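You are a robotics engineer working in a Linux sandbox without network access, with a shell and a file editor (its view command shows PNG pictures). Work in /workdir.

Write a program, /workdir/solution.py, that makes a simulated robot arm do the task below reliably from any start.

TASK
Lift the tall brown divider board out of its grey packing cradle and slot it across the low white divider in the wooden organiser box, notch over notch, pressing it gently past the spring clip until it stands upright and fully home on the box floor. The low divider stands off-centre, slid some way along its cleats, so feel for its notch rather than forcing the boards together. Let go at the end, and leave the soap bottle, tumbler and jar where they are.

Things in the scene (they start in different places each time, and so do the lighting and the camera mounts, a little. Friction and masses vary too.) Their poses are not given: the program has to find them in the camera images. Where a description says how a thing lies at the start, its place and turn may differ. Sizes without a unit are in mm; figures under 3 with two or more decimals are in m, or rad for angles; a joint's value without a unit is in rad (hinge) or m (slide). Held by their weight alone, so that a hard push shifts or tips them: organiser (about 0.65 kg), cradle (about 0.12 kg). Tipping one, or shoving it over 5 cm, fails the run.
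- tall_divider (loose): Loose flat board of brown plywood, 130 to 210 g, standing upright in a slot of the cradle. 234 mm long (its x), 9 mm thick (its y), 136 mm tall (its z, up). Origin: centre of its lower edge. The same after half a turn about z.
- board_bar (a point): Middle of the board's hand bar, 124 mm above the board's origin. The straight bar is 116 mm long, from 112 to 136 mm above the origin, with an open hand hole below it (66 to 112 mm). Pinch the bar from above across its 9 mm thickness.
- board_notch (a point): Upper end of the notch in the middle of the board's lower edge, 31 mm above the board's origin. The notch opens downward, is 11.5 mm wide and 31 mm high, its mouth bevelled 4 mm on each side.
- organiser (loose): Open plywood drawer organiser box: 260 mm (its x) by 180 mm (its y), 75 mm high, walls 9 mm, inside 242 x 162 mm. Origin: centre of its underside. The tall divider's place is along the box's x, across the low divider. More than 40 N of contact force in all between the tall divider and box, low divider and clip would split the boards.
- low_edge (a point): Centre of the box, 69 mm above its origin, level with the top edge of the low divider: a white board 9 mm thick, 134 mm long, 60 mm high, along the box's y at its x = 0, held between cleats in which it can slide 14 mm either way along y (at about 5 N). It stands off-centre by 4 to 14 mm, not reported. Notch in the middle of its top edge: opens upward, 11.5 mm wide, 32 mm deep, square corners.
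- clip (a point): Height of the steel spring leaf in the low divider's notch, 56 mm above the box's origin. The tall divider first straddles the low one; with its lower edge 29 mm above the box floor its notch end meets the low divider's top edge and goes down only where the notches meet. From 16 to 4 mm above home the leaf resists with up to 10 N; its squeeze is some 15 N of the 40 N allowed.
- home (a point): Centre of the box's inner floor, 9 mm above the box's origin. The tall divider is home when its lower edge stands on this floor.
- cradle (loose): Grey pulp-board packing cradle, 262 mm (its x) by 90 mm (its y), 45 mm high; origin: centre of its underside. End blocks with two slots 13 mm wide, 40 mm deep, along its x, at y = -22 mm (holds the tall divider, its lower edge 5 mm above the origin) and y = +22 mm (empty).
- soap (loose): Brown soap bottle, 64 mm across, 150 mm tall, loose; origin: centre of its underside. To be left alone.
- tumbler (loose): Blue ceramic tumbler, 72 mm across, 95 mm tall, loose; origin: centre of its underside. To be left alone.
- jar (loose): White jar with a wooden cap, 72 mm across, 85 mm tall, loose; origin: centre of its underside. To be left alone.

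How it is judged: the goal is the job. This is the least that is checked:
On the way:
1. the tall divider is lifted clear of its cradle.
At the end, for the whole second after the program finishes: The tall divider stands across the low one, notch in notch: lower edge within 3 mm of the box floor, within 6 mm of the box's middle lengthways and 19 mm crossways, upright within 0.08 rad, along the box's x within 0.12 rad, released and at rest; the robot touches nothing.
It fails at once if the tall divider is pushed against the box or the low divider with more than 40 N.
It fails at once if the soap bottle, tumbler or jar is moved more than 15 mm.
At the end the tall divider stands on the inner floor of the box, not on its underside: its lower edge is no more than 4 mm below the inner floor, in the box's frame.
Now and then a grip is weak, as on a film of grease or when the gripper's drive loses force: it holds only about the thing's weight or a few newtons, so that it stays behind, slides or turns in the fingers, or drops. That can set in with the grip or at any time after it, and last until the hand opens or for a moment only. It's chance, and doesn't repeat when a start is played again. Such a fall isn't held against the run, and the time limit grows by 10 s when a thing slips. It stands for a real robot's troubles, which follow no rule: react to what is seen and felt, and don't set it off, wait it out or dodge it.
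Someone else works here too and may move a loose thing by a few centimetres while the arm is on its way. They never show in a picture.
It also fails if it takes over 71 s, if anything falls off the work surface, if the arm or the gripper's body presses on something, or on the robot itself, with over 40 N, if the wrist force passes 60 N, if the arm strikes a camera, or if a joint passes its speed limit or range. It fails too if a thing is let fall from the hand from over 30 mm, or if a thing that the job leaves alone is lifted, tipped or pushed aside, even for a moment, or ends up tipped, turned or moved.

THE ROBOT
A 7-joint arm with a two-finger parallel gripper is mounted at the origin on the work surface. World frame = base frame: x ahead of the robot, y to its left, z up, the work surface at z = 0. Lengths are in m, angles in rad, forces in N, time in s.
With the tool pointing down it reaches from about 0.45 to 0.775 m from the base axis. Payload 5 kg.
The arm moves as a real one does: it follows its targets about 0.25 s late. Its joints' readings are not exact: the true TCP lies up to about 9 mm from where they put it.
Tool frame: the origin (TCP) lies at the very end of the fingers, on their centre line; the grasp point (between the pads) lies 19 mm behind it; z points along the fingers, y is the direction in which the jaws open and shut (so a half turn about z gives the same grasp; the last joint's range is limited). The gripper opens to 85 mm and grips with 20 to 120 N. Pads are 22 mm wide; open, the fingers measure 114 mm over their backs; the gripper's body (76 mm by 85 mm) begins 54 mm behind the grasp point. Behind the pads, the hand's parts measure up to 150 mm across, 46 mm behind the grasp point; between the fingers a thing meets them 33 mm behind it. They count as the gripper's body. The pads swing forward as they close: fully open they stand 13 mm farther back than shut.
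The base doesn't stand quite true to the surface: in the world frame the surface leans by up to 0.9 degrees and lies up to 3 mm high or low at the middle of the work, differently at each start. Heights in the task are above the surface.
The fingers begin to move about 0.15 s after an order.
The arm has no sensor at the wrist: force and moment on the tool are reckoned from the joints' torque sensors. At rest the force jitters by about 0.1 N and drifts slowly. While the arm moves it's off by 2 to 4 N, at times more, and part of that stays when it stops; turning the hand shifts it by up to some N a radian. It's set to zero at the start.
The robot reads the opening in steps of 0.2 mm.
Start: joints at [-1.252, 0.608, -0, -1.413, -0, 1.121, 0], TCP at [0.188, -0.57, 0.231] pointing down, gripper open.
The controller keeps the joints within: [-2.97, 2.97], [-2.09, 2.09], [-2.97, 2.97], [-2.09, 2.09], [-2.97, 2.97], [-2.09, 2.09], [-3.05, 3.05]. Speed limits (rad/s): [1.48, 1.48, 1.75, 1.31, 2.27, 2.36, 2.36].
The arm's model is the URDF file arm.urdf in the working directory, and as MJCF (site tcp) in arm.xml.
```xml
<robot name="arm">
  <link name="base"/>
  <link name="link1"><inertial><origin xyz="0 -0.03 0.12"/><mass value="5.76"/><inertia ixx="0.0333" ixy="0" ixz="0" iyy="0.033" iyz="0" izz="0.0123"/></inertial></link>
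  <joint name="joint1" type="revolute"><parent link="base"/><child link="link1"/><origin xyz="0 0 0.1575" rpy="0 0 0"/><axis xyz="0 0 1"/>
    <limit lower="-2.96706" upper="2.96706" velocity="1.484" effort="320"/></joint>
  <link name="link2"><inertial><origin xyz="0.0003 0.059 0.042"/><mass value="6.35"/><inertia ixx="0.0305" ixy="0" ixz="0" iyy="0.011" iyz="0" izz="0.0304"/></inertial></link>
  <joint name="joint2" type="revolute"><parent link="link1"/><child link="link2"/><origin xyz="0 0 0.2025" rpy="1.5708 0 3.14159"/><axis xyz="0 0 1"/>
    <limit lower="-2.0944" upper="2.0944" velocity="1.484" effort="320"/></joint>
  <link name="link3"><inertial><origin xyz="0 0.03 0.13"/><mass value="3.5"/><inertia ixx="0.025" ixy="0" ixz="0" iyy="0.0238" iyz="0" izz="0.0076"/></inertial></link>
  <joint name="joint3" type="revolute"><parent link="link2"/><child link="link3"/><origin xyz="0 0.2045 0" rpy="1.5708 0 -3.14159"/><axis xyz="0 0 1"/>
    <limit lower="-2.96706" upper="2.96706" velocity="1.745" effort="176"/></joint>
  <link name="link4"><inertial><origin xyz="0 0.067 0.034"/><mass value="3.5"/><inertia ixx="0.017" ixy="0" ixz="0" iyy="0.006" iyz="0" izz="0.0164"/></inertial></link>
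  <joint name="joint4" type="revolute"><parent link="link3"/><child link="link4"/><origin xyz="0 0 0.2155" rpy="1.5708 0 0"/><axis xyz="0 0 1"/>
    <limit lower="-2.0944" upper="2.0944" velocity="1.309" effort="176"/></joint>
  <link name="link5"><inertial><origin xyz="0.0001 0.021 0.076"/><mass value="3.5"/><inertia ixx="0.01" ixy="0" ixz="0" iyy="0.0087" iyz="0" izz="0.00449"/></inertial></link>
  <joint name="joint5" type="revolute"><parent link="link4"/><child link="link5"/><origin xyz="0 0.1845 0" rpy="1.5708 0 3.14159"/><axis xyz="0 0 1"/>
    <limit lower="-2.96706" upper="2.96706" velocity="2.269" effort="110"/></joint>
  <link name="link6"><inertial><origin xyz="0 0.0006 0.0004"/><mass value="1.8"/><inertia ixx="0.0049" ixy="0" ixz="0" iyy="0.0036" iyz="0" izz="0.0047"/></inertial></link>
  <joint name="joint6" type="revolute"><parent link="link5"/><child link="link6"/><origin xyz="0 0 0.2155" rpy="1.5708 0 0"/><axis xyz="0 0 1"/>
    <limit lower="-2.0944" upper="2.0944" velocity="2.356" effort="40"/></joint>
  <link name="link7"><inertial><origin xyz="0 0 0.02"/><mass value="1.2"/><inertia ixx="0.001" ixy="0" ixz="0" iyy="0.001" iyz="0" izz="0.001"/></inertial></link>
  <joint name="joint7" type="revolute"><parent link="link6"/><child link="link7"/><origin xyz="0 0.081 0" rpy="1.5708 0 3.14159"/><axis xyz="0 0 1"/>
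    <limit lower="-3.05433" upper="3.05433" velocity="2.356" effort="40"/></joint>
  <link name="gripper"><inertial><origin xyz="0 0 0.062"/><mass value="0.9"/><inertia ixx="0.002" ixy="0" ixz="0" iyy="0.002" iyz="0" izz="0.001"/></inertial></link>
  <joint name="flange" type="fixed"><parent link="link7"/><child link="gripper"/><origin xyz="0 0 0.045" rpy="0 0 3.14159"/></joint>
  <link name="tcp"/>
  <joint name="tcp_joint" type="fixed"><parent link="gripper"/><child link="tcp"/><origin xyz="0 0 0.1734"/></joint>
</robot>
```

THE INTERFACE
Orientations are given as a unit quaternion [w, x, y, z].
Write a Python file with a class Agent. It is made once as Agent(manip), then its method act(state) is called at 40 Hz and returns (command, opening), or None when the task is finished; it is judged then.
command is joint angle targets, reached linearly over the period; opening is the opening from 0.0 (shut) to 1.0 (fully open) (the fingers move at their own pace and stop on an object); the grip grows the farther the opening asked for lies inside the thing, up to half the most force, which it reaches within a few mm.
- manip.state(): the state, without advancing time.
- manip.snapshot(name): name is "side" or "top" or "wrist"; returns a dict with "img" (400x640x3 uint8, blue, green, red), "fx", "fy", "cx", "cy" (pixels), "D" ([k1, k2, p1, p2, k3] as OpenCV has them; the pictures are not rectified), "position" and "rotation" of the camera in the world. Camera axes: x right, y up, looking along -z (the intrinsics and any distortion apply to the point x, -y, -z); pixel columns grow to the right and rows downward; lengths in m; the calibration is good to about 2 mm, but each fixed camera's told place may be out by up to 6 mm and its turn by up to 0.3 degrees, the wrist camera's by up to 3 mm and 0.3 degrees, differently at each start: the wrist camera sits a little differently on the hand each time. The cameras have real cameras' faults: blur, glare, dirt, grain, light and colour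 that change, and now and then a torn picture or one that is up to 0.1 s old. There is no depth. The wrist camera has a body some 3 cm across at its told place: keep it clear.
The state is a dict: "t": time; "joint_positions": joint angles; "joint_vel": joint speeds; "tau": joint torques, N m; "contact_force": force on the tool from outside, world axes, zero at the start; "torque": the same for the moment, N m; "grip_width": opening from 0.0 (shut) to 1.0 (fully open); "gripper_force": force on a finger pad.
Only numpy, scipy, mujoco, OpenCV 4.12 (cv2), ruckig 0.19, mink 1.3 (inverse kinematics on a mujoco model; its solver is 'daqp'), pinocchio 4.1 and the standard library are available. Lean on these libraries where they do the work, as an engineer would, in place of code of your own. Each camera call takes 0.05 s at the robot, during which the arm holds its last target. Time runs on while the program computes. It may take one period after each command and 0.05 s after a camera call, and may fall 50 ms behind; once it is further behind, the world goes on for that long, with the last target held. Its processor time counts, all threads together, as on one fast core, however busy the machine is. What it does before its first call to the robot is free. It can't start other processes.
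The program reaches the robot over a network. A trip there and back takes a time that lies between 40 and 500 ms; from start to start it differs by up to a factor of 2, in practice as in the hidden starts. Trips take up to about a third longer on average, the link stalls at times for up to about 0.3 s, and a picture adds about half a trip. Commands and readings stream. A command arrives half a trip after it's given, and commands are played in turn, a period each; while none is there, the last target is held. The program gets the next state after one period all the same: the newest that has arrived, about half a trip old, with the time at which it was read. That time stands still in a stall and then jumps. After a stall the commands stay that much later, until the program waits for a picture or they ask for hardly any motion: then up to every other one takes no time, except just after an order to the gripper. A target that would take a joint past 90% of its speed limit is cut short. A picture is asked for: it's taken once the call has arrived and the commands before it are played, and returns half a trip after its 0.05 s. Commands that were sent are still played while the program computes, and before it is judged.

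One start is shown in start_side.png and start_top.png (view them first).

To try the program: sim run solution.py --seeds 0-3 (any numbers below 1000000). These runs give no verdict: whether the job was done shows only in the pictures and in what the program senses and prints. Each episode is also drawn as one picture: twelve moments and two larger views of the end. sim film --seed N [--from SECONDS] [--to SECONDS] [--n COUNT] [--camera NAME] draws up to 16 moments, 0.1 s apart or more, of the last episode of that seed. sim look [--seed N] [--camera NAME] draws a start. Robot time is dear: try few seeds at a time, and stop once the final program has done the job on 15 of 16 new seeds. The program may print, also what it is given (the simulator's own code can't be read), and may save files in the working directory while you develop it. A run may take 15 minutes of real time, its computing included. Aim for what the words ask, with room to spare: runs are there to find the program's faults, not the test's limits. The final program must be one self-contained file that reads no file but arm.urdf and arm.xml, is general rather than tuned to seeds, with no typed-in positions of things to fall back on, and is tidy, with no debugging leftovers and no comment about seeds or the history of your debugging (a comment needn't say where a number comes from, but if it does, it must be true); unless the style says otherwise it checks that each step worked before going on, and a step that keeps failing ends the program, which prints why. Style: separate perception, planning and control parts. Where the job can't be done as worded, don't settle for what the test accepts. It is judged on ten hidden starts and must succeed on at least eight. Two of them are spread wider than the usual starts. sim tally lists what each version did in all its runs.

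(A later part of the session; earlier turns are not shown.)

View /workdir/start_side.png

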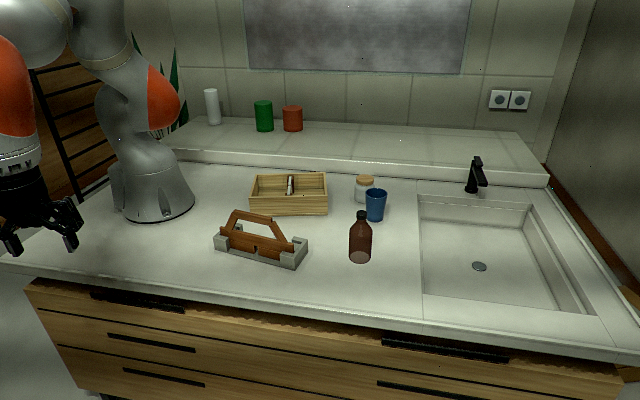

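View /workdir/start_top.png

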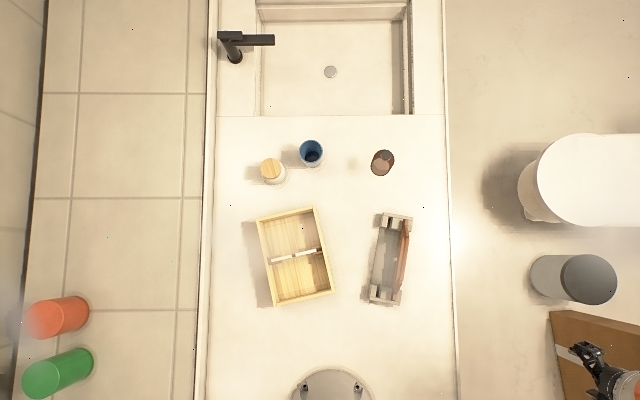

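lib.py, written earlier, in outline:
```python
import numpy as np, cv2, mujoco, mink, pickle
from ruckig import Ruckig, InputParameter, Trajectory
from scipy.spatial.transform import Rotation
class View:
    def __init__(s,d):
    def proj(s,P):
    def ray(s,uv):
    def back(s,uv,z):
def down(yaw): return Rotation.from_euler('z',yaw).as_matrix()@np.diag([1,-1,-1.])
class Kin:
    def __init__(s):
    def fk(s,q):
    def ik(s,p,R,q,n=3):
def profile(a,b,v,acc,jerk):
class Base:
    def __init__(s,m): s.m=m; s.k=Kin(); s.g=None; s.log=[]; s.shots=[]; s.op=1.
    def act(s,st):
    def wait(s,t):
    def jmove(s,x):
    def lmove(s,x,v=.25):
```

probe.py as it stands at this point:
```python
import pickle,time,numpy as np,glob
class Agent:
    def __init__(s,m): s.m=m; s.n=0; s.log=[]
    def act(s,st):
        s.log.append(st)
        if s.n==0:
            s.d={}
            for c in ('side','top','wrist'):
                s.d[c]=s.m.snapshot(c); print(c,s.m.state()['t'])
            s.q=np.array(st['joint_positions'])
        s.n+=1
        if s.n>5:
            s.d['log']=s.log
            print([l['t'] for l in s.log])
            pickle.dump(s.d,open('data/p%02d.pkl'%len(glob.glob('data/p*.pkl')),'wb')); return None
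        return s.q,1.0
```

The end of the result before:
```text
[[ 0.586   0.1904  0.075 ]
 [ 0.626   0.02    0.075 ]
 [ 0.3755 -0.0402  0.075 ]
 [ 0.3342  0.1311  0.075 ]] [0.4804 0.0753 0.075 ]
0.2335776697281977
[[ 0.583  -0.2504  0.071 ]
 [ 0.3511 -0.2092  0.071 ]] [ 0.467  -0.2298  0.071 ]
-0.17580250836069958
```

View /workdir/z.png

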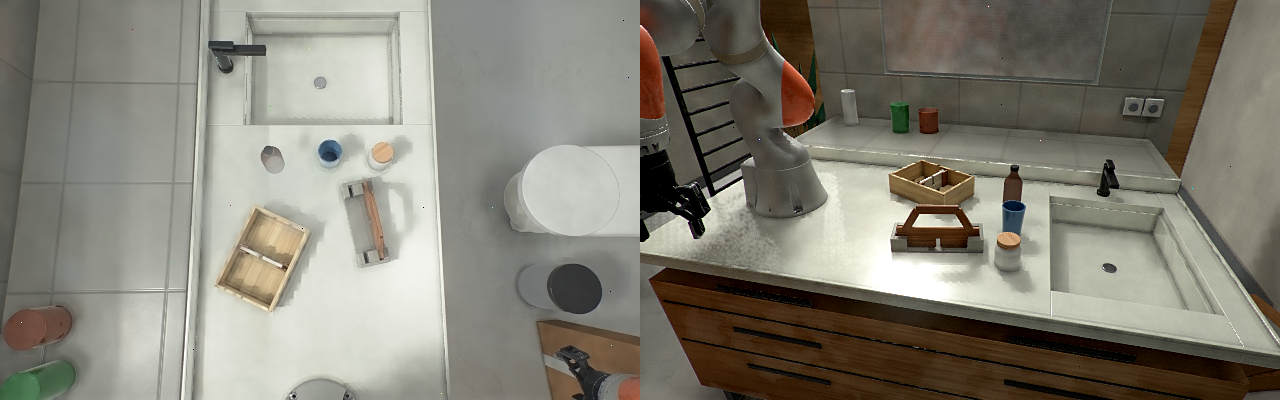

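```bash
cd /workdir; python -c "
from lib import *
d=pickle.load(open('data/p00.pkl','rb'));v=View(d['top'])
P=np.array([v.back(u,.075) for u in [(254,205),(307,229),(270,311),(216,286)]]);print(P.mean(0));e=P[0]+P[1]-P[2]-P[3];print(np.arctan2(e[1],e[0]))
P=np.array([v.back(u,.071) for u in [(365,180),(384,259)]]);print(P.mean(0));e=P[0]-P[1];print(np.arctan2(e[1],e[0]))
"
```

```text
[0.4747 0.1693 0.075 ]
-0.41895342134430014
[ 0.5842 -0.161   0.071 ]
0.2066374643025735
```

```bash
cd /workdir; cat lib.py > probe.py; cat >> probe.py <<'E'
class Agent(Base):
    out='data/q0.pkl'
    def run(s):
        B=np.array([.4747,.1693,0,-.419]); C=np.array([.5842,-.161,0,.2066])
        def at(o,x,y,z): c,n=np.cos(o[3]),np.sin(o[3]); return o+[c*x-n*y,n*x+c*y,z,0]
        s.shot('top');s.shot('side')
        yield from s.jmove(at(C,-.05,0,.27)); yield from s.wait(.6); s.shot('wrist','board hi')
        for tag,x in [('board side',at(C,-.05,-.07,.22)),('board side2',at(C,-.05,.07,.22)),('board lo',at(C,0,0,.165)),('boxup',at(C,0,0,.24)),('box',at(B,-.05,0,.22)),('box lo',at(B,0,0,.19))]:
            yield from s.lmove(x); yield from s.wait(.6); s.shot('wrist',tag)
E
sim run probe.py --seeds 0; cat > show.py <<'E'
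import sys,pickle,cv2,numpy as np
d=pickle.load(open(sys.argv[1],'rb'));ims=[]
for c,tag,sh,st in d['shots']:
    if c!='wrist' and len(sys.argv)<3: continue
    im=sh['img'].copy();cv2.putText(im,'%s %.1f'%(tag,st['t']),(5,20),0,.6,(0,255,0),2);ims.append(im)
while len(ims)%3: ims.append(ims[0]*0)
cv2.imwrite('z.png',cv2.vconcat([cv2.hconcat(ims[i:i+3]) for i in range(0,len(ims),3)]))
E
python show.py data/q0.pkl
```

View /workdir/z.png

```text
seed 0: ran (14.87 s)
  peaks (forces smoothed over 0.04 s; joint_speed as a share of its limit): {'wrist_N': 2.49, 'joint_speed': 0.66}
seed 0 drawn, picture: /workdir/pics/film_2_0.png
1 run
```

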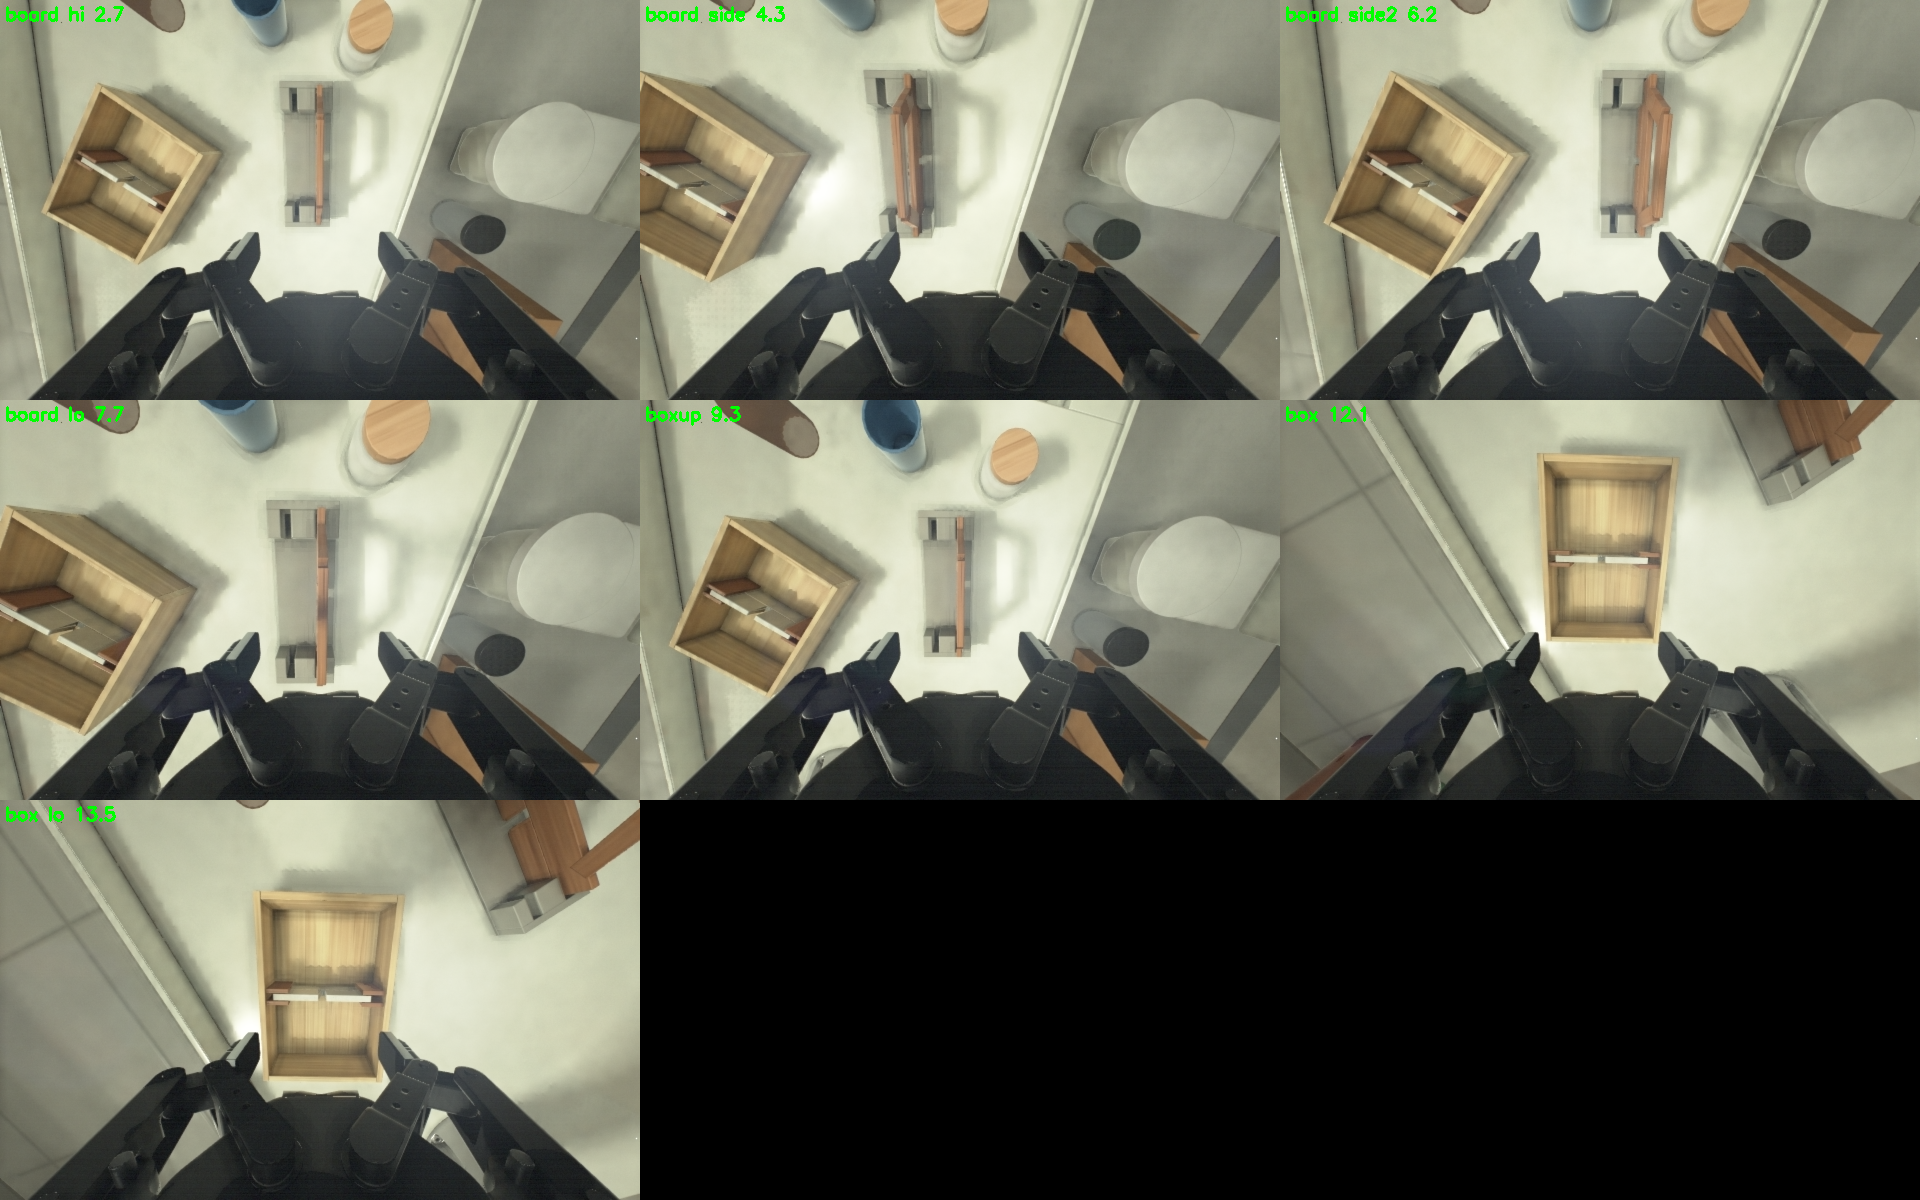

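```bash
cd /workdir; python -c "
from lib import *
d=pickle.load(open('data/q0.pkl','rb'));S={t:s for c,t,s,_ in d['shots']}
f=lambda t,x,y:cv2.resize(S[t]['img'][y:y+200,x:x+170],None,fx=4,fy=4,interpolation=cv2.INTER_CUBIC)
cv2.imwrite('z.png',cv2.vconcat([cv2.hconcat([f('box lo',245,85),f('board lo',230,90),f('board side2',290,55)]),cv2.hconcat([f('board lo',10,130),f('box lo',470,0),f('board side',190,55)])]))
k=Kin()
for c,t,s,st in d['shots'][2:]:
    p,R=k.fk(st['joint_positions']);v=View(s);print(t,p,R.T@(v.p-p),Rotation.from_matrix(R.T@v.R).as_rotvec(),st['contact_force'])
"
```

View /workdir/z.png

```text
board hi [ 0.5352 -0.1714  0.27  ] [ 0.0667 -0.0007 -0.1427] [-0.2122 -0.2123  1.5615] [-7.6788 -4.1844 -2.0596]
board side [ 0.5496 -0.2397  0.22  ] [ 0.0667 -0.0009 -0.1428] [-0.2122 -0.2123  1.5611] [-7.7636 -2.0462 -0.4517]
board side2 [ 0.5209 -0.1028  0.22  ] [ 0.0667 -0.0007 -0.1428] [-0.2122 -0.2122  1.5611] [-6.2443 -4.7582 -1.3129]
board lo [ 0.5841 -0.161   0.165 ] [ 0.0667 -0.0009 -0.1428] [-0.2122 -0.2122  1.5611] [-6.3566 -2.2595 -0.6437]
boxup [ 0.5842 -0.161   0.2399] [ 0.0667 -0.0008 -0.1427] [-0.2122 -0.2122  1.5612] [-7.3512 -3.8737 -1.7682]
box [0.4291 0.1896 0.22  ] [ 0.0668 -0.0008 -0.1427] [-0.2122 -0.2122  1.5609] [-3.3871 -1.4493 -1.0211]
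box lo [0.4747 0.1693 0.19  ] [ 0.0666 -0.0008 -0.1428] [-0.2123 -0.2122  1.5611] [-5.9739 -0.7856  0.5318]
```

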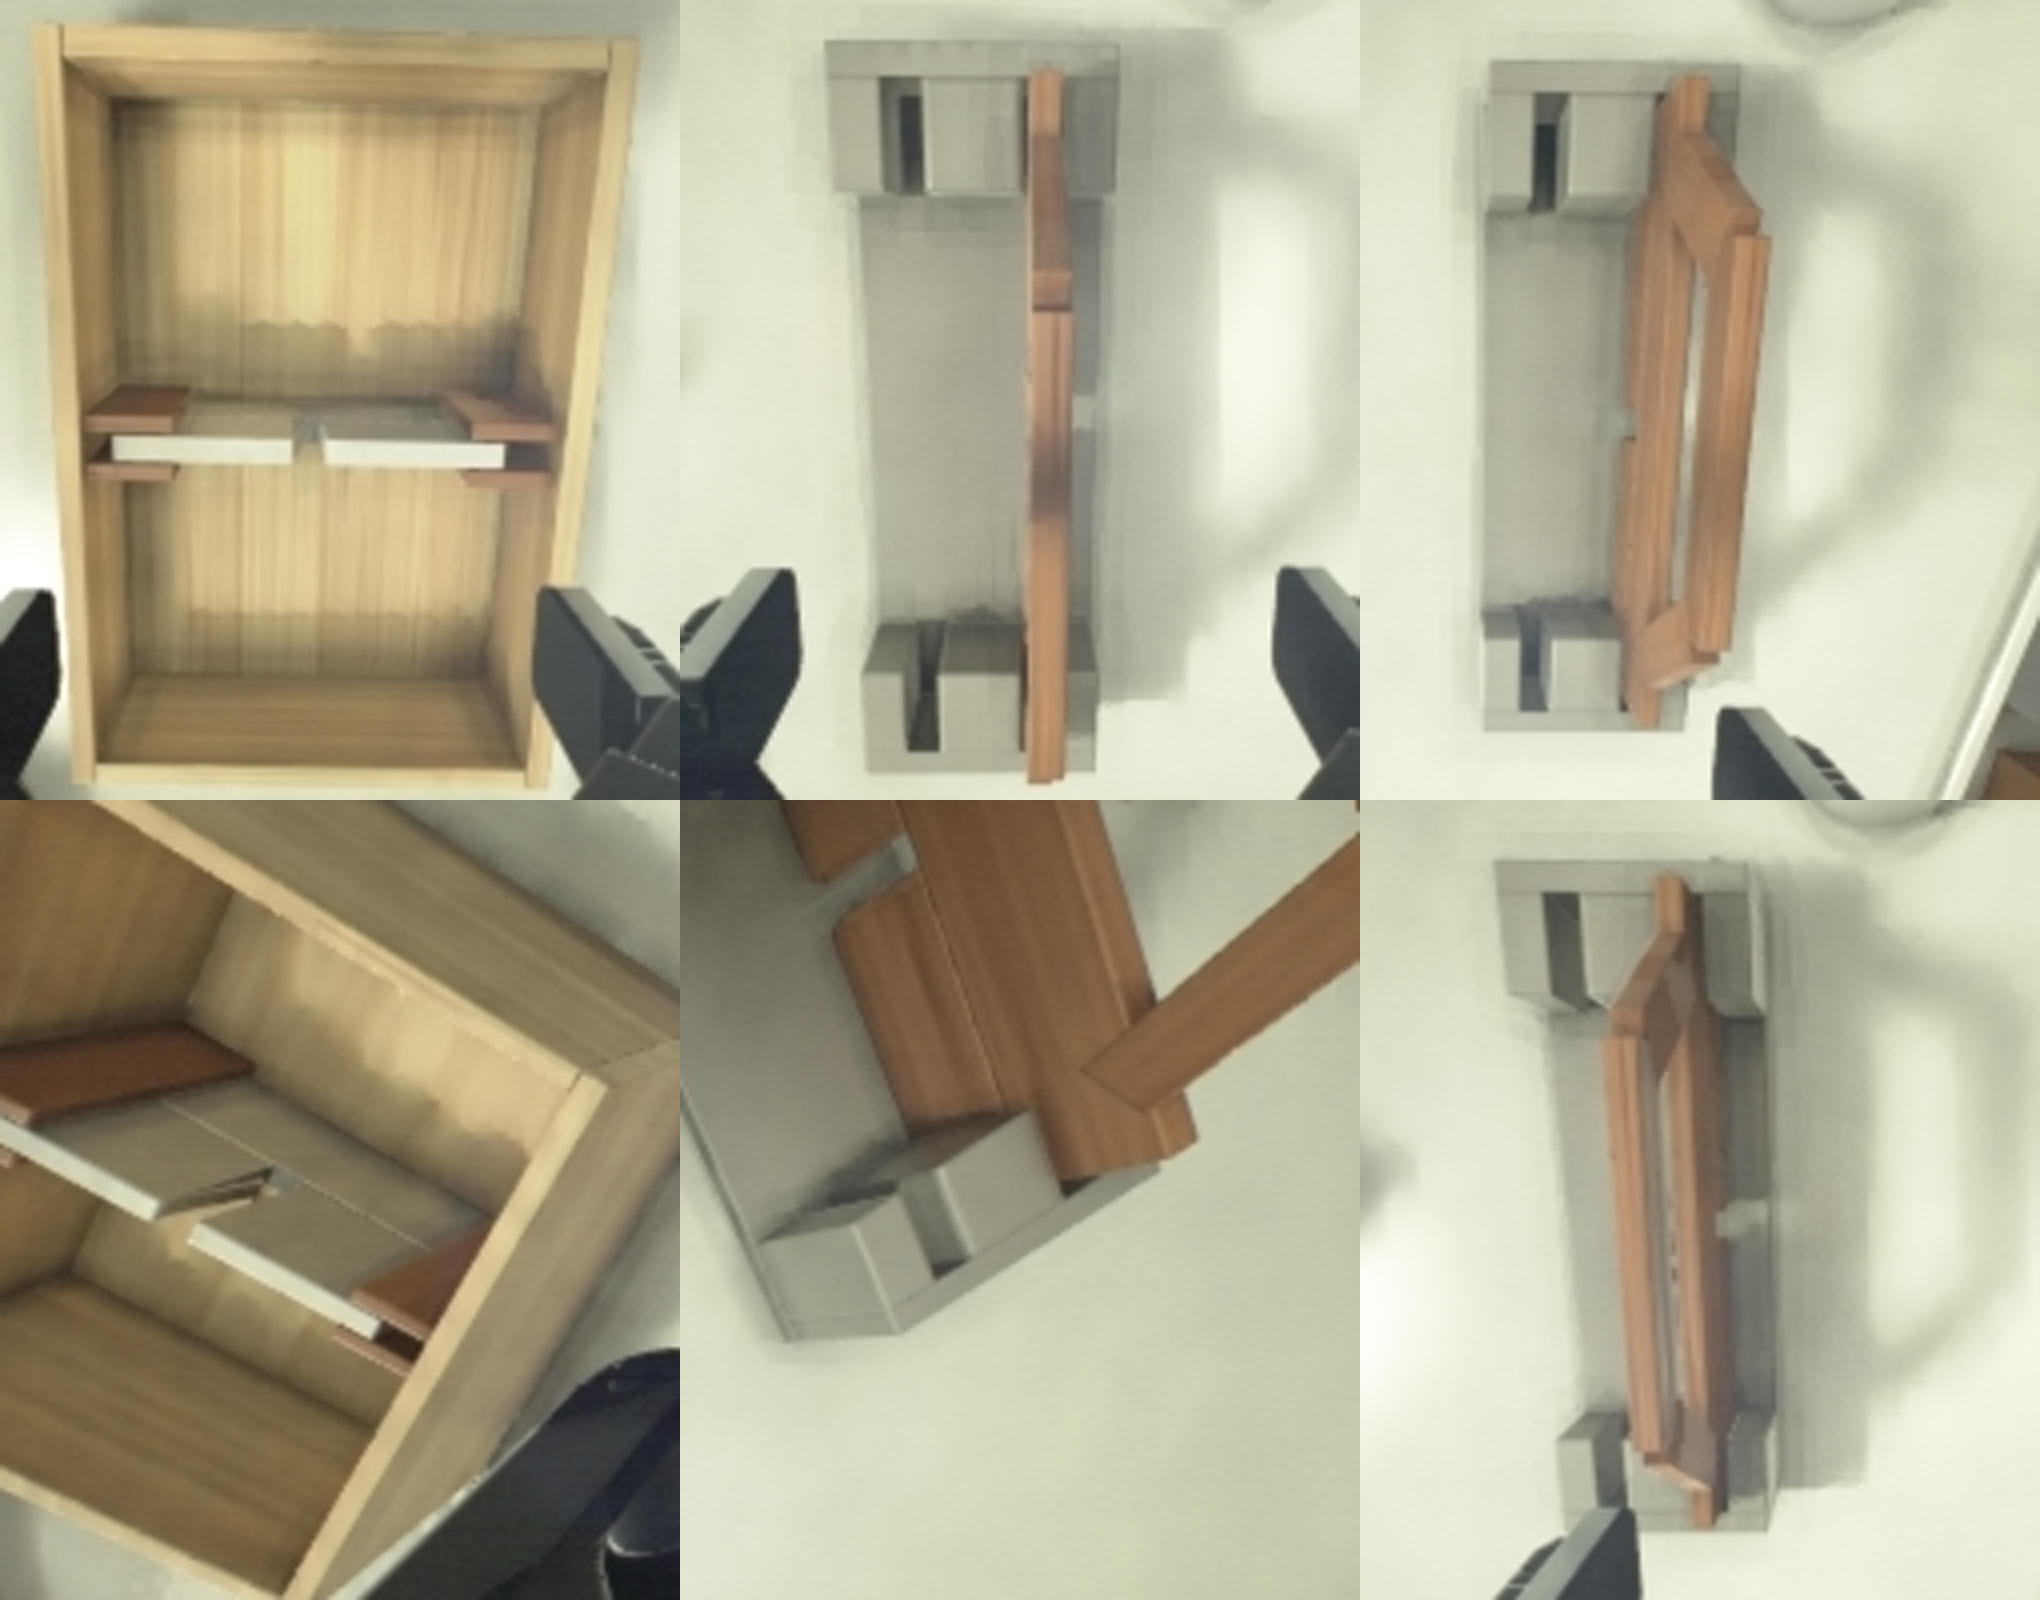

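```bash
cd /workdir; mkdir -p parts; cat > parts/a_head.py <<'E'
"""Lift the tall divider out of its cradle and slot it across the low divider in the organiser.

Parts: geometry (models of the things), perception (finds them in pictures), control (streams arm
motions, guarded by force) and planning (the steps of the job and their checks).
Poses are 4x4 matrices; lengths are in m unless a name or comment says mm.
"""
import itertools
from collections import deque
from dataclasses import dataclass

import cv2
import mink
import mujoco
import numpy as np
import ruckig
from scipy.optimize import least_squares
from scipy.spatial.transform import Rotation

cv2.setNumThreads(1)

MM = 1e-3
PERIOD = 0.025


# ------------------------------------------------------------------------------------- geometry

def pose(xyz=(0, 0, 0), rotvec=(0, 0, 0)):
    T = np.eye(4)
    T[:3, :3] = Rotation.from_rotvec(rotvec).as_matrix()
    T[:3, 3] = xyz
    return T


def shift(x=0.0, y=0.0, z=0.0):
    return pose((x, y, z))


def level(xyz, yaw):
    return pose(xyz, (0, 0, yaw))


def inv(T):
    return np.linalg.inv(T)


def apply(T, points):
    return points @ T[:3, :3].T + T[:3, 3]


def yaw_of(T):
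    return np.arctan2(T[1, 0], T[0, 0])


def turn_of(T):
    return Rotation.from_matrix(T[:3, :3]).as_rotvec()


def block(x, y, z):
    """A solid (pose, half sizes) from its extents in mm."""
    extents = np.sort([x, y, z], axis=1) * MM
    return pose(extents.mean(axis=1)), np.ptp(extents, axis=1) / 2


def placed(T, solids):
    return [(T @ frame, half) for frame, half in solids]


def inside(solids, points):
    return np.any([(np.abs(apply(inv(frame), points)) < half).all(axis=1) for frame, half in solids], axis=0)


def hidden(solids, eye, points):
    """Which points have a solid between them and the eye."""
    result = np.zeros(len(points), bool)
    for frame, half in solids:
        local = inv(frame)
        start = apply(local, eye)
        rays = apply(local, points) - start + 1e-12
        core = half - 0.1 * MM
        a, b = (-core - start) / rays, (core - start) / rays
        enter, leave = np.minimum(a, b).max(axis=1), np.maximum(a, b).min(axis=1)
        result |= (enter < leave) & (enter < 1) & (leave > 0)
    return result


class Shape:
    """A union of blocks, with sample points and directions along its outward edges."""

    def __init__(self, solids, spacing):
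        self.solids = solids
        corners = list(itertools.product((-1, 1), repeat=2))
        points, tangents = [], []
        for (frame, half), axis, signs in itertools.product(solids, range(3), corners):
            across = [i for i in range(3) if i != axis]
            count = max(3, int(2 * half[axis] / spacing))
            local = np.zeros((count, 3))
            local[:, axis] = half[axis] * ((2 * np.arange(count) + 1) / count - 1)
            local[:, across] = half[across] * signs
            edge = apply(frame, local)
            filled = sum(inside(solids, edge + frame[:3, across] @ c * 0.3 * MM).astype(int) for c in corners)
            points += list(edge[filled == 1])
            tangents += [frame[:3, axis]] * np.count_nonzero(filled == 1)
        self.points, self.tangents = np.array(points), np.array(tangents)


SIDES = (-1, 1)
SHEET = (-4.5, 4.5)
BOARD = Shape(
    [block((-117, 117), SHEET, (31, 66)), block((-58, 58), SHEET, (112, 136))]
    + [block((5.75 * s, 117 * s), SHEET, (0, 31)) for s in SIDES]
    + [(pose((74 * s * MM, 0, 92 * MM), (0, -0.53 * s, 0)), np.array([10, 4.5, 41]) * MM) for s in SIDES],
    5 * MM)
BOX = Shape(
    [block((-130, 130), (-90, 90), (0, 9))]
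    + [block((-130, 130), (81 * s, 90 * s), (9, 75)) for s in SIDES]
    + [block((121 * s, 130 * s), (-81, 81), (9, 75)) for s in SIDES],
    6 * MM)
LOW_DIVIDER = Shape(
    [block(SHEET, (-67, 67), (9, 37))] + [block(SHEET, (5.75 * s, 67 * s), (37, 69)) for s in SIDES],
    4 * MM)


def hand_solids(opening):
    """A generous outline of the gripper in the tool frame, for what it hides from the cameras."""
    gap, tip = 42.5 * opening, -13 * opening ** 2
    return ([block((-42, 42), (-75, 75), (-160, -62))]
            + [block((-14, 14), (s * (gap - 1), s * (gap + 14)), (-50, tip + 3)) for s in SIDES]
            + [block((-22, 22), (s * (gap + 2), s * (gap + 50)), (-65, tip - 30)) for s in SIDES])


E
cat > parts/b_perc.py <<'E'
# ----------------------------------------------------------------------------------- perception

class View:
    """One picture with its calibration. `blockers` are solids known to stand in the way."""

    def __init__(self, shot, tool, blockers):
        self.image = shot["img"]
        self.focal = np.array([shot["fx"], shot["fy"]])
        self.centre = np.array([shot["cx"], shot["cy"]])
        self.distortion = shot["D"]
        self.eye = np.array(shot["position"])
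        self.axes = Rotation.from_quat(shot["rotation"], scalar_first=True).as_matrix() * [1, -1, -1]
        self.tool, self.blockers = tool, blockers
        smooth = cv2.GaussianBlur(self.image.astype(np.float32) / 255, (0, 0), 0.7)
        self.lab = cv2.cvtColor(smooth, cv2.COLOR_BGR2Lab) * np.float32([1, 2, 1.5])
        self._edges = {}

    def project(self, points):
        local = (points - self.eye) @ self.axes
        depth = np.maximum(local[..., 2], 0.01)
        x, y = local[..., 0] / depth, local[..., 1] / depth
        if np.any(self.distortion):
            k1, k2, p1, p2, k3 = self.distortion
            r2 = np.minimum(x * x + y * y, 1.5)
            gain = 1 + r2 * (k1 + r2 * (k2 + r2 * k3))
            x, y = (x * gain + 2 * p1 * x * y + p2 * (r2 + 2 * x * x),
                    y * gain + 2 * p2 * x * y + p1 * (r2 + 2 * y * y))
        return np.stack([x, y], axis=-1) * self.focal + self.centre

    def shows(self, points, solids=()):
        pixels = self.project(points)
        framed = ((pixels > 4) & (pixels < np.array(self.image.shape[1::-1]) - 5)).all(axis=1)
        return framed & ~hidden([*self.blockers, *solids], self.eye, points)

    def edge_field(self, blur):
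        """Edge strength (saturating at 1) times the cosine and sine of twice the edge normal's angle."""
        if blur not in self._edges:
            gx, gy = (cv2.Sobel(self.lab, cv2.CV_32F, *d, scale=1 / 8) for d in ((1, 0), (0, 1)))
            xx, yy, xy = (cv2.transform(p, np.ones((1, 3))) for p in (gx * gx, gy * gy, gx * gy))
            scale = 1 / (xx + yy + 3.0 ** 2)
            self._edges[blur] = cv2.GaussianBlur(cv2.merge([(xx - yy) * scale, 2 * xy * scale]), (0, 0), blur)
        return self._edges[blur]

    def outline(self, shape, T, solids=()):
        """The shape's edge points that can be seen at pose T: model points, pixels, unit normals."""
        world = apply(T, shape.points)
        pixels = self.project(world)
        along = self.project(world + shape.tangents @ T[:3, :3].T * MM) - pixels
        length = np.linalg.norm(along, axis=1)
        pixels_per_mm = self.focal[0] * MM / np.linalg.norm(world - self.eye, axis=1)
        seen = self.shows(world, [*solids, *placed(T, shape.solids)]) & (length > 0.35 * pixels_per_mm)
        normals = along[seen, ::-1] * [1, -1] / length[seen, None]
        return shape.points[seen], pixels[seen], normals


def sample(image, pixels):
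    """Bilinear values at a 2-D array of pixel positions."""
    return cv2.remap(image, pixels.astype(np.float32), None, cv2.INTER_LINEAR, borderMode=cv2.BORDER_REPLICATE)


def span(reach, step):
    count = int(round(reach / step))
    return np.arange(-count, count + 1) * step


def search_edges(view, shape, T, axes, blur=1.2, solids=()):
    """The pose whose edges best match the picture, on a grid of moves (x, y, z, rx, ry, rz) from T."""
    points, _, normals = view.outline(shape, T, solids)
    if len(points) < 10:
        return T
    stride = 1 + len(points) // 200
    points, normals = points[::stride], normals[::stride]
    wanted = np.stack([normals[:, 0] ** 2 - normals[:, 1] ** 2, 2 * normals[:, 0] * normals[:, 1]], axis=1)
    offsets = np.array(list(itertools.product(*axes[:3])))
    best_score, best = -np.inf, T
    for turn in itertools.product(*axes[3:]):
        world = apply(T @ pose(rotvec=turn), points)[None] + (offsets @ T[:3, :3].T)[:, None]
        scores = np.einsum("opc,pc->o", sample(view.edge_field(blur), view.project(world)), wanted)
        if scores.max() > best_score:
            best_score, best = scores.max(), T @ pose(offsets[scores.argmax()], turn)
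    return best


def nearest_edges(view, pixels, normals, reach):
    """Along each normal, the distance in pixels to the likeliest colour edge, and a weight for it."""
    steps = span(reach + 1, 0.25)
    line = pixels[:, None] + steps[None, :, None] * normals[:, None]
    along = (normals[:, ::-1] * [1, -1])[:, None]
    profile = sum(sample(view.lab, line + k * along) for k in (-1, 0, 1)) / 3
    slope = np.linalg.norm(profile[:, 4:] - profile[:, :-4], axis=2)
    before, middle, after, steps = slope[:, :-2], slope[:, 1:-1], slope[:, 2:], steps[3:-3]
    merit = middle * ((middle > before) & (middle >= after)) * np.exp(-0.5 * (steps / reach) ** 2)
    pick = np.arange(len(pixels)), merit.argmax(axis=1)
    a, b, c = before[pick], middle[pick], after[pick]
    found = merit[pick] > 0
    distance = steps[pick[1]] + found * 0.125 * (c - a) / np.maximum(2 * b - a - c, 1e-6)
    return distance, found * b ** 2 / (b ** 2 + 2.5 ** 2)


@dataclass
class Fit:
    pose: np.ndarray
    support: float      # share of the visible model edges that lie on edges in the picture


def refine(view, shape, T, prior, sigma, solids=()):
    """Fit a shape's edges to the picture from T, held to `prior` with standard deviations `sigma`."""
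    start = inv(prior) @ T
    move = np.r_[start[:3, 3], turn_of(start)] / sigma

    def moved(m):
        return prior @ pose((m * sigma)[:3], (m * sigma)[3:])

    for reach in (3.0, 2.0, 1.5, 1.5):
        points, pixels, normals = view.outline(shape, moved(move), solids)
        if len(points) < 10:
            return Fit(T, 0.0)
        distance, weight = nearest_edges(view, pixels, normals, reach)
        targets = pixels + distance[:, None] * normals

        def residuals(m):
            miss = ((view.project(apply(moved(m), points)) - targets) * normals).sum(axis=1) / (0.25 * reach)
            return np.r_[np.sign(miss) * np.sqrt(weight * np.log1p(miss ** 2)), m]

        move = least_squares(residuals, move, method="lm", max_nfev=40, xtol=1e-3, ftol=1e-3).x
    return Fit(moved(move), float(np.mean(weight * (np.abs(distance) < 0.8))))


WORK_X, WORK_Y, CELL = (0.25, 0.90), (-0.42, 0.42), 5 * MM


def colour_plan(view, height):
    """The picture laid flat on a level plane: how much redder and yellower each cell is than the surface."""
    grid = np.stack(np.meshgrid(np.arange(*WORK_X, CELL), np.arange(*WORK_Y, CELL), [height]), axis=-1)[:, :, 0]
    seen = view.shows(grid.reshape(-1, 3)).reshape(grid.shape[:2])
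    blue, green, red = cv2.split(np.log(sample(cv2.blur(view.image, (2, 2)), view.project(grid) + 0.5) + 12.0))
    tints = [(tint - np.median(tint[seen])) * seen for tint in (red - green, (red + green) / 2 - blue)]
    return grid, *tints


def best_rectangle(grid, evidence, length, width, rim, allowed):
    """Centre and yaw of the rectangle with most evidence inside it and least in a rim around it."""
    u, v = np.meshgrid(*[span(length / 2 + rim + width / 3, CELL)] * 2)
    best = -np.inf, None, None
    for yaw in np.radians(np.arange(-90, 90, 5)):
        outside = np.maximum(np.abs(u * np.cos(yaw) + v * np.sin(yaw)) - length / 2,
                             np.abs(v * np.cos(yaw) - u * np.sin(yaw)) - width / 2)
        core, ring = outside < 0, (outside > CELL) & (outside < rim)
        kernel = core / core.sum() - ring / ring.sum()
        score = cv2.filter2D(evidence.astype(np.float32), -1, kernel, borderType=cv2.BORDER_CONSTANT) * allowed
        if score.max() > best[0]:
            best = score.max(), grid.reshape(-1, 3)[score.argmax(), :2], yaw
    return best


def within(grid, T, radius):
    return np.linalg.norm(grid[..., :2] - T[:2, 3], axis=-1) < radius


def spot_box(view, near=None):
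    """A rough pose of the box from its colour, or None."""
    grid, _, yellow = colour_plan(view, 55 * MM)
    allowed = 1 if near is None else within(grid, near, 0.1)
    score, xy, yaw = best_rectangle(grid, np.clip(yellow / 0.2, 0, 1), 0.26, 0.18, 0.035, allowed)
    return level((*xy, 0), yaw) if score > 0.2 else None


def spot_board(view, box, near=None):
    """A rough pose of the upright board outside the box from its colour, or None."""
    grid, red, _ = colour_plan(view, 75 * MM)
    in_box = (np.abs(apply(inv(box), grid)[..., :2]) < [0.145, 0.105]).all(axis=-1)
    allowed = ~in_box if near is None else ~in_box & within(grid, near, 0.1)
    score, xy, yaw = best_rectangle(grid, np.clip(red / 0.25, 0, 1) * ~in_box, 0.23, 0.02, 0.04, allowed)
    return level((*xy, 5 * MM), yaw) if score > 0.15 else None


E
cat > dev.py <<'E'
import pickle,time,glob
exec(open('parts/a_head.py').read()+open('parts/b_perc.py').read())
np.set_printoptions(precision=4,suppress=True,linewidth=170)
_m=mujoco.MjModel.from_xml_path('arm.xml');_d=mujoco.MjData(_m)
def fk(q):
    _d.qpos[:]=q;mujoco.mj_kinematics(_m,_d);T=np.eye(4);T[:3,:3]=_d.site_xmat[0].reshape(3,3);T[:3,3]=_d.site_xpos[0];return T
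def mk(sh,st):
    T=fk(st['joint_positions']);return View(sh,T,placed(T,hand_solids(st['grip_width'])))
def fmt(T): return np.r_[T[:3,3]*1000,np.degrees(Rotation.from_matrix(T[:3,:3]).as_euler('xyz'))].round(2)
def draw(v,items,k=4,size=(200,170)):
    im=cv2.resize(v.image,None,fx=k,fy=k,interpolation=cv2.INTER_CUBIC);A=[]
    for sh,T,*so in items:
        _,px,n=v.outline(sh,T,*so);A.append(px)
        for p in px: cv2.circle(im,tuple(np.round((p+.5)*k-.5).astype(int)),1,(255,0,0),-1)
    A=np.vstack(A); c=(A.min(0)+A.max(0))/2*k if len(A) else (320*k,200*k)
    return cv2.getRectSubPix(im,(size[1]*k,size[0]*k),(float(int(c[0])),float(int(c[1]))))
def sheet(ims,n=3,f='z.png'):
    ims=list(ims)
    while len(ims)%n: ims.append(ims[0]*0)
    cv2.imwrite(f,cv2.vconcat([cv2.hconcat(ims[i:i+n]) for i in range(0,len(ims),n)]))
E
cat > t1.py <<'E'
from dev import *
d=pickle.load(open('data/q0.pkl','rb'));V=[(t or c,mk(s,st)) for c,t,s,st in d['shots']]
B=spot_box(V[0][1]);C=spot_board(V[0][1],B);print(fmt(B),fmt(C))
ims=[];Cs={}
for t,v in V:
    t0=time.process_time()
    b=spot_box(v,B) if t!='side' else B; c=spot_board(v,B,C) if t!='side' else C
    t1=time.process_time()
    ax=[span(.015,.0025),span(.015,.0025),span(.007,.007),[0],[0],span(.075,.025)]
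    if b is not None:
        T=search_edges(v,BOX,b,ax);t2=time.process_time();f=refine(v,BOX,T,T,np.array([.01,.01,.01,.01,.01,.05]));print(t,'box',fmt(b),fmt(f.pose),round(f.support,2),np.round([t1-t0,t2-t1,time.process_time()-t2],2))
        so=placed(f.pose,BOX.solids)
        T=search_edges(v,LOW_DIVIDER,f.pose,[[0],span(.016,.0005),[0],[0],[0],[0]],.6,so);l=refine(v,LOW_DIVIDER,T,T,np.array([.001,.002,.0003,.001,.001,.003]),so);print('     low',fmt(inv(f.pose)@l.pose),l.support)
        if t in('box','box lo'): ims.append(draw(v,[(BOX,f.pose),(LOW_DIVIDER,l.pose,so)]))
    if c is not None and not t.startswith('box'):
        T=search_edges(v,BOARD,c,ax);f=refine(v,BOARD,T,T,np.array([.01,.01,.01,.01,.01,.05]));print(t,'   board',fmt(c),fmt(f.pose),round(f.support,2));Cs[t]=f.pose
        if t in('board side','board side2','board lo'): ims.append(draw(v,[(BOARD,f.pose)]))
v=dict(V)['side'];g=np.stack(np.meshgrid(np.linspace(-.136,.136,680),[0],np.linspace(.15,-.01,400),indexing='ij'),-1)[:,0].transpose(1,0,2)
def rect(v,T,y):
    im=cv2.remap(v.image,v.project(apply(T,g+[0,y,0])).astype(np.float32),None,cv2.INTER_CUBIC)
    for p in BOARD.points: cv2.circle(im,(int((p[0]+.136)*2500),int((.15-p[2])*2500)),1,(255,0,0),-1)
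    return im
ims.append(cv2.vconcat([rect(v,Cs['side'],-.0045),rect(dict(V)['box'],Cs['board lo'],.0045)]))
sheet(ims)
E
python t1.py
```

View /workdir/z.png

```text
[475. 170.   0.   0.   0. -25.] [ 580. -160.    5.    0.    0.   10.]
top box [475. 170.   0.   0.   0. -25.] [475. 170.  -7.  -0.  -0. -25.] 0.57 [0.14 0.04 0.01]
     low [-0.  7.  0.  0. -0. -0.] 0.8432230949401855
top    board [ 580. -160.    5.    0.    0.   10.] [ 588.69 -166.08   -2.      0.      0.     11.43] 0.2
side box [475. 170.   0.   0.   0. -25.] [464.73 177.55  -0.    -0.     0.   -25.  ] 0.77 [0.   0.03 0.01]
     low [-0.  8. -0.  0. -0. -0.] 0.8210138082504272
side    board [ 580. -160.    5.    0.    0.   10.] [ 579.57 -157.54    5.     -0.      0.     11.43] 0.75
board hi box [510. 160.   0.   0.   0. -65.] [519.37 175.4   -7.     0.     0.   -69.3 ] 0.15 [0.14 0.03 0.01]
     low [ -0. -16.   0.   0.  -0.   0.] 0.1628114879131317
board hi    board [ 595. -160.    5.    0.    0.   10.] [ 580.23 -162.6    -2.      0.      0.     11.43] 0.63
board side box [485. 150.   0.   0.   0. -10.] [469.79 150.14   7.    -0.    -0.   -14.3 ] 0.16 [0.14 0.04 0.01]
     low [-0.  8.  0.  0. -0.  0.] 0.2625918388366699
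board side    board [ 580. -150.    5.    0.    0.    0.] [ 567.5 -150.    -2.     0.    -0.     4.3] 0.25
board side2 box [485. 175.   0.   0.   0. -30.] [466.67 168.26  -0.     0.    -0.   -25.7 ] 0.35 [0.14 0.02 0.01]
     low [-0.  1.  0.  0. -0.  0.] 0.21111398935317993
board side2    board [ 590. -155.    5.    0.    0.   10.] [ 576.96 -167.45   -2.     -0.     -0.     12.86] 0.36
board lo box [535. 140.   0.   0.   0. -80.] [532.65 155.31  -3.91  -0.31   0.41 -85.38] 0.26 [0.14 0.02 0.01]
     low [  0.  -12.5  -0.    0.   -0.    0. ] 0.13953803479671478
board lo    board [ 660. -145.    5.    0.    0.   15.] [ 646.16 -151.3    -2.     -0.     -0.     12.14] 0.35
boxup box [535. 175.   0.   0.   0. -60.] [525.76 161.    -7.     0.    -0.   -62.86] 0.12 [0.14 0.03 0.01]
     low [ 0.  0. -0. -0.  0. -0.] 0.13312488794326782
box box [485. 155.   0.   0.   0. -25.] [475.94 159.23   0.     0.    -0.   -25.  ] 0.55 [0.14 0.02 0.01]
     low [-0.  15.5  0.  -0.  -0.  -0. ] 0.2323228269815445
box lo box [520. 130.   0.   0.   0.  70.] [500.77 121.03  -7.    -0.    -0.    68.57] 0.09 [0.14 0.03 0.01]
     low [  0. -16.  -0.   0.   0.  -0.] 0.09271485358476639
```

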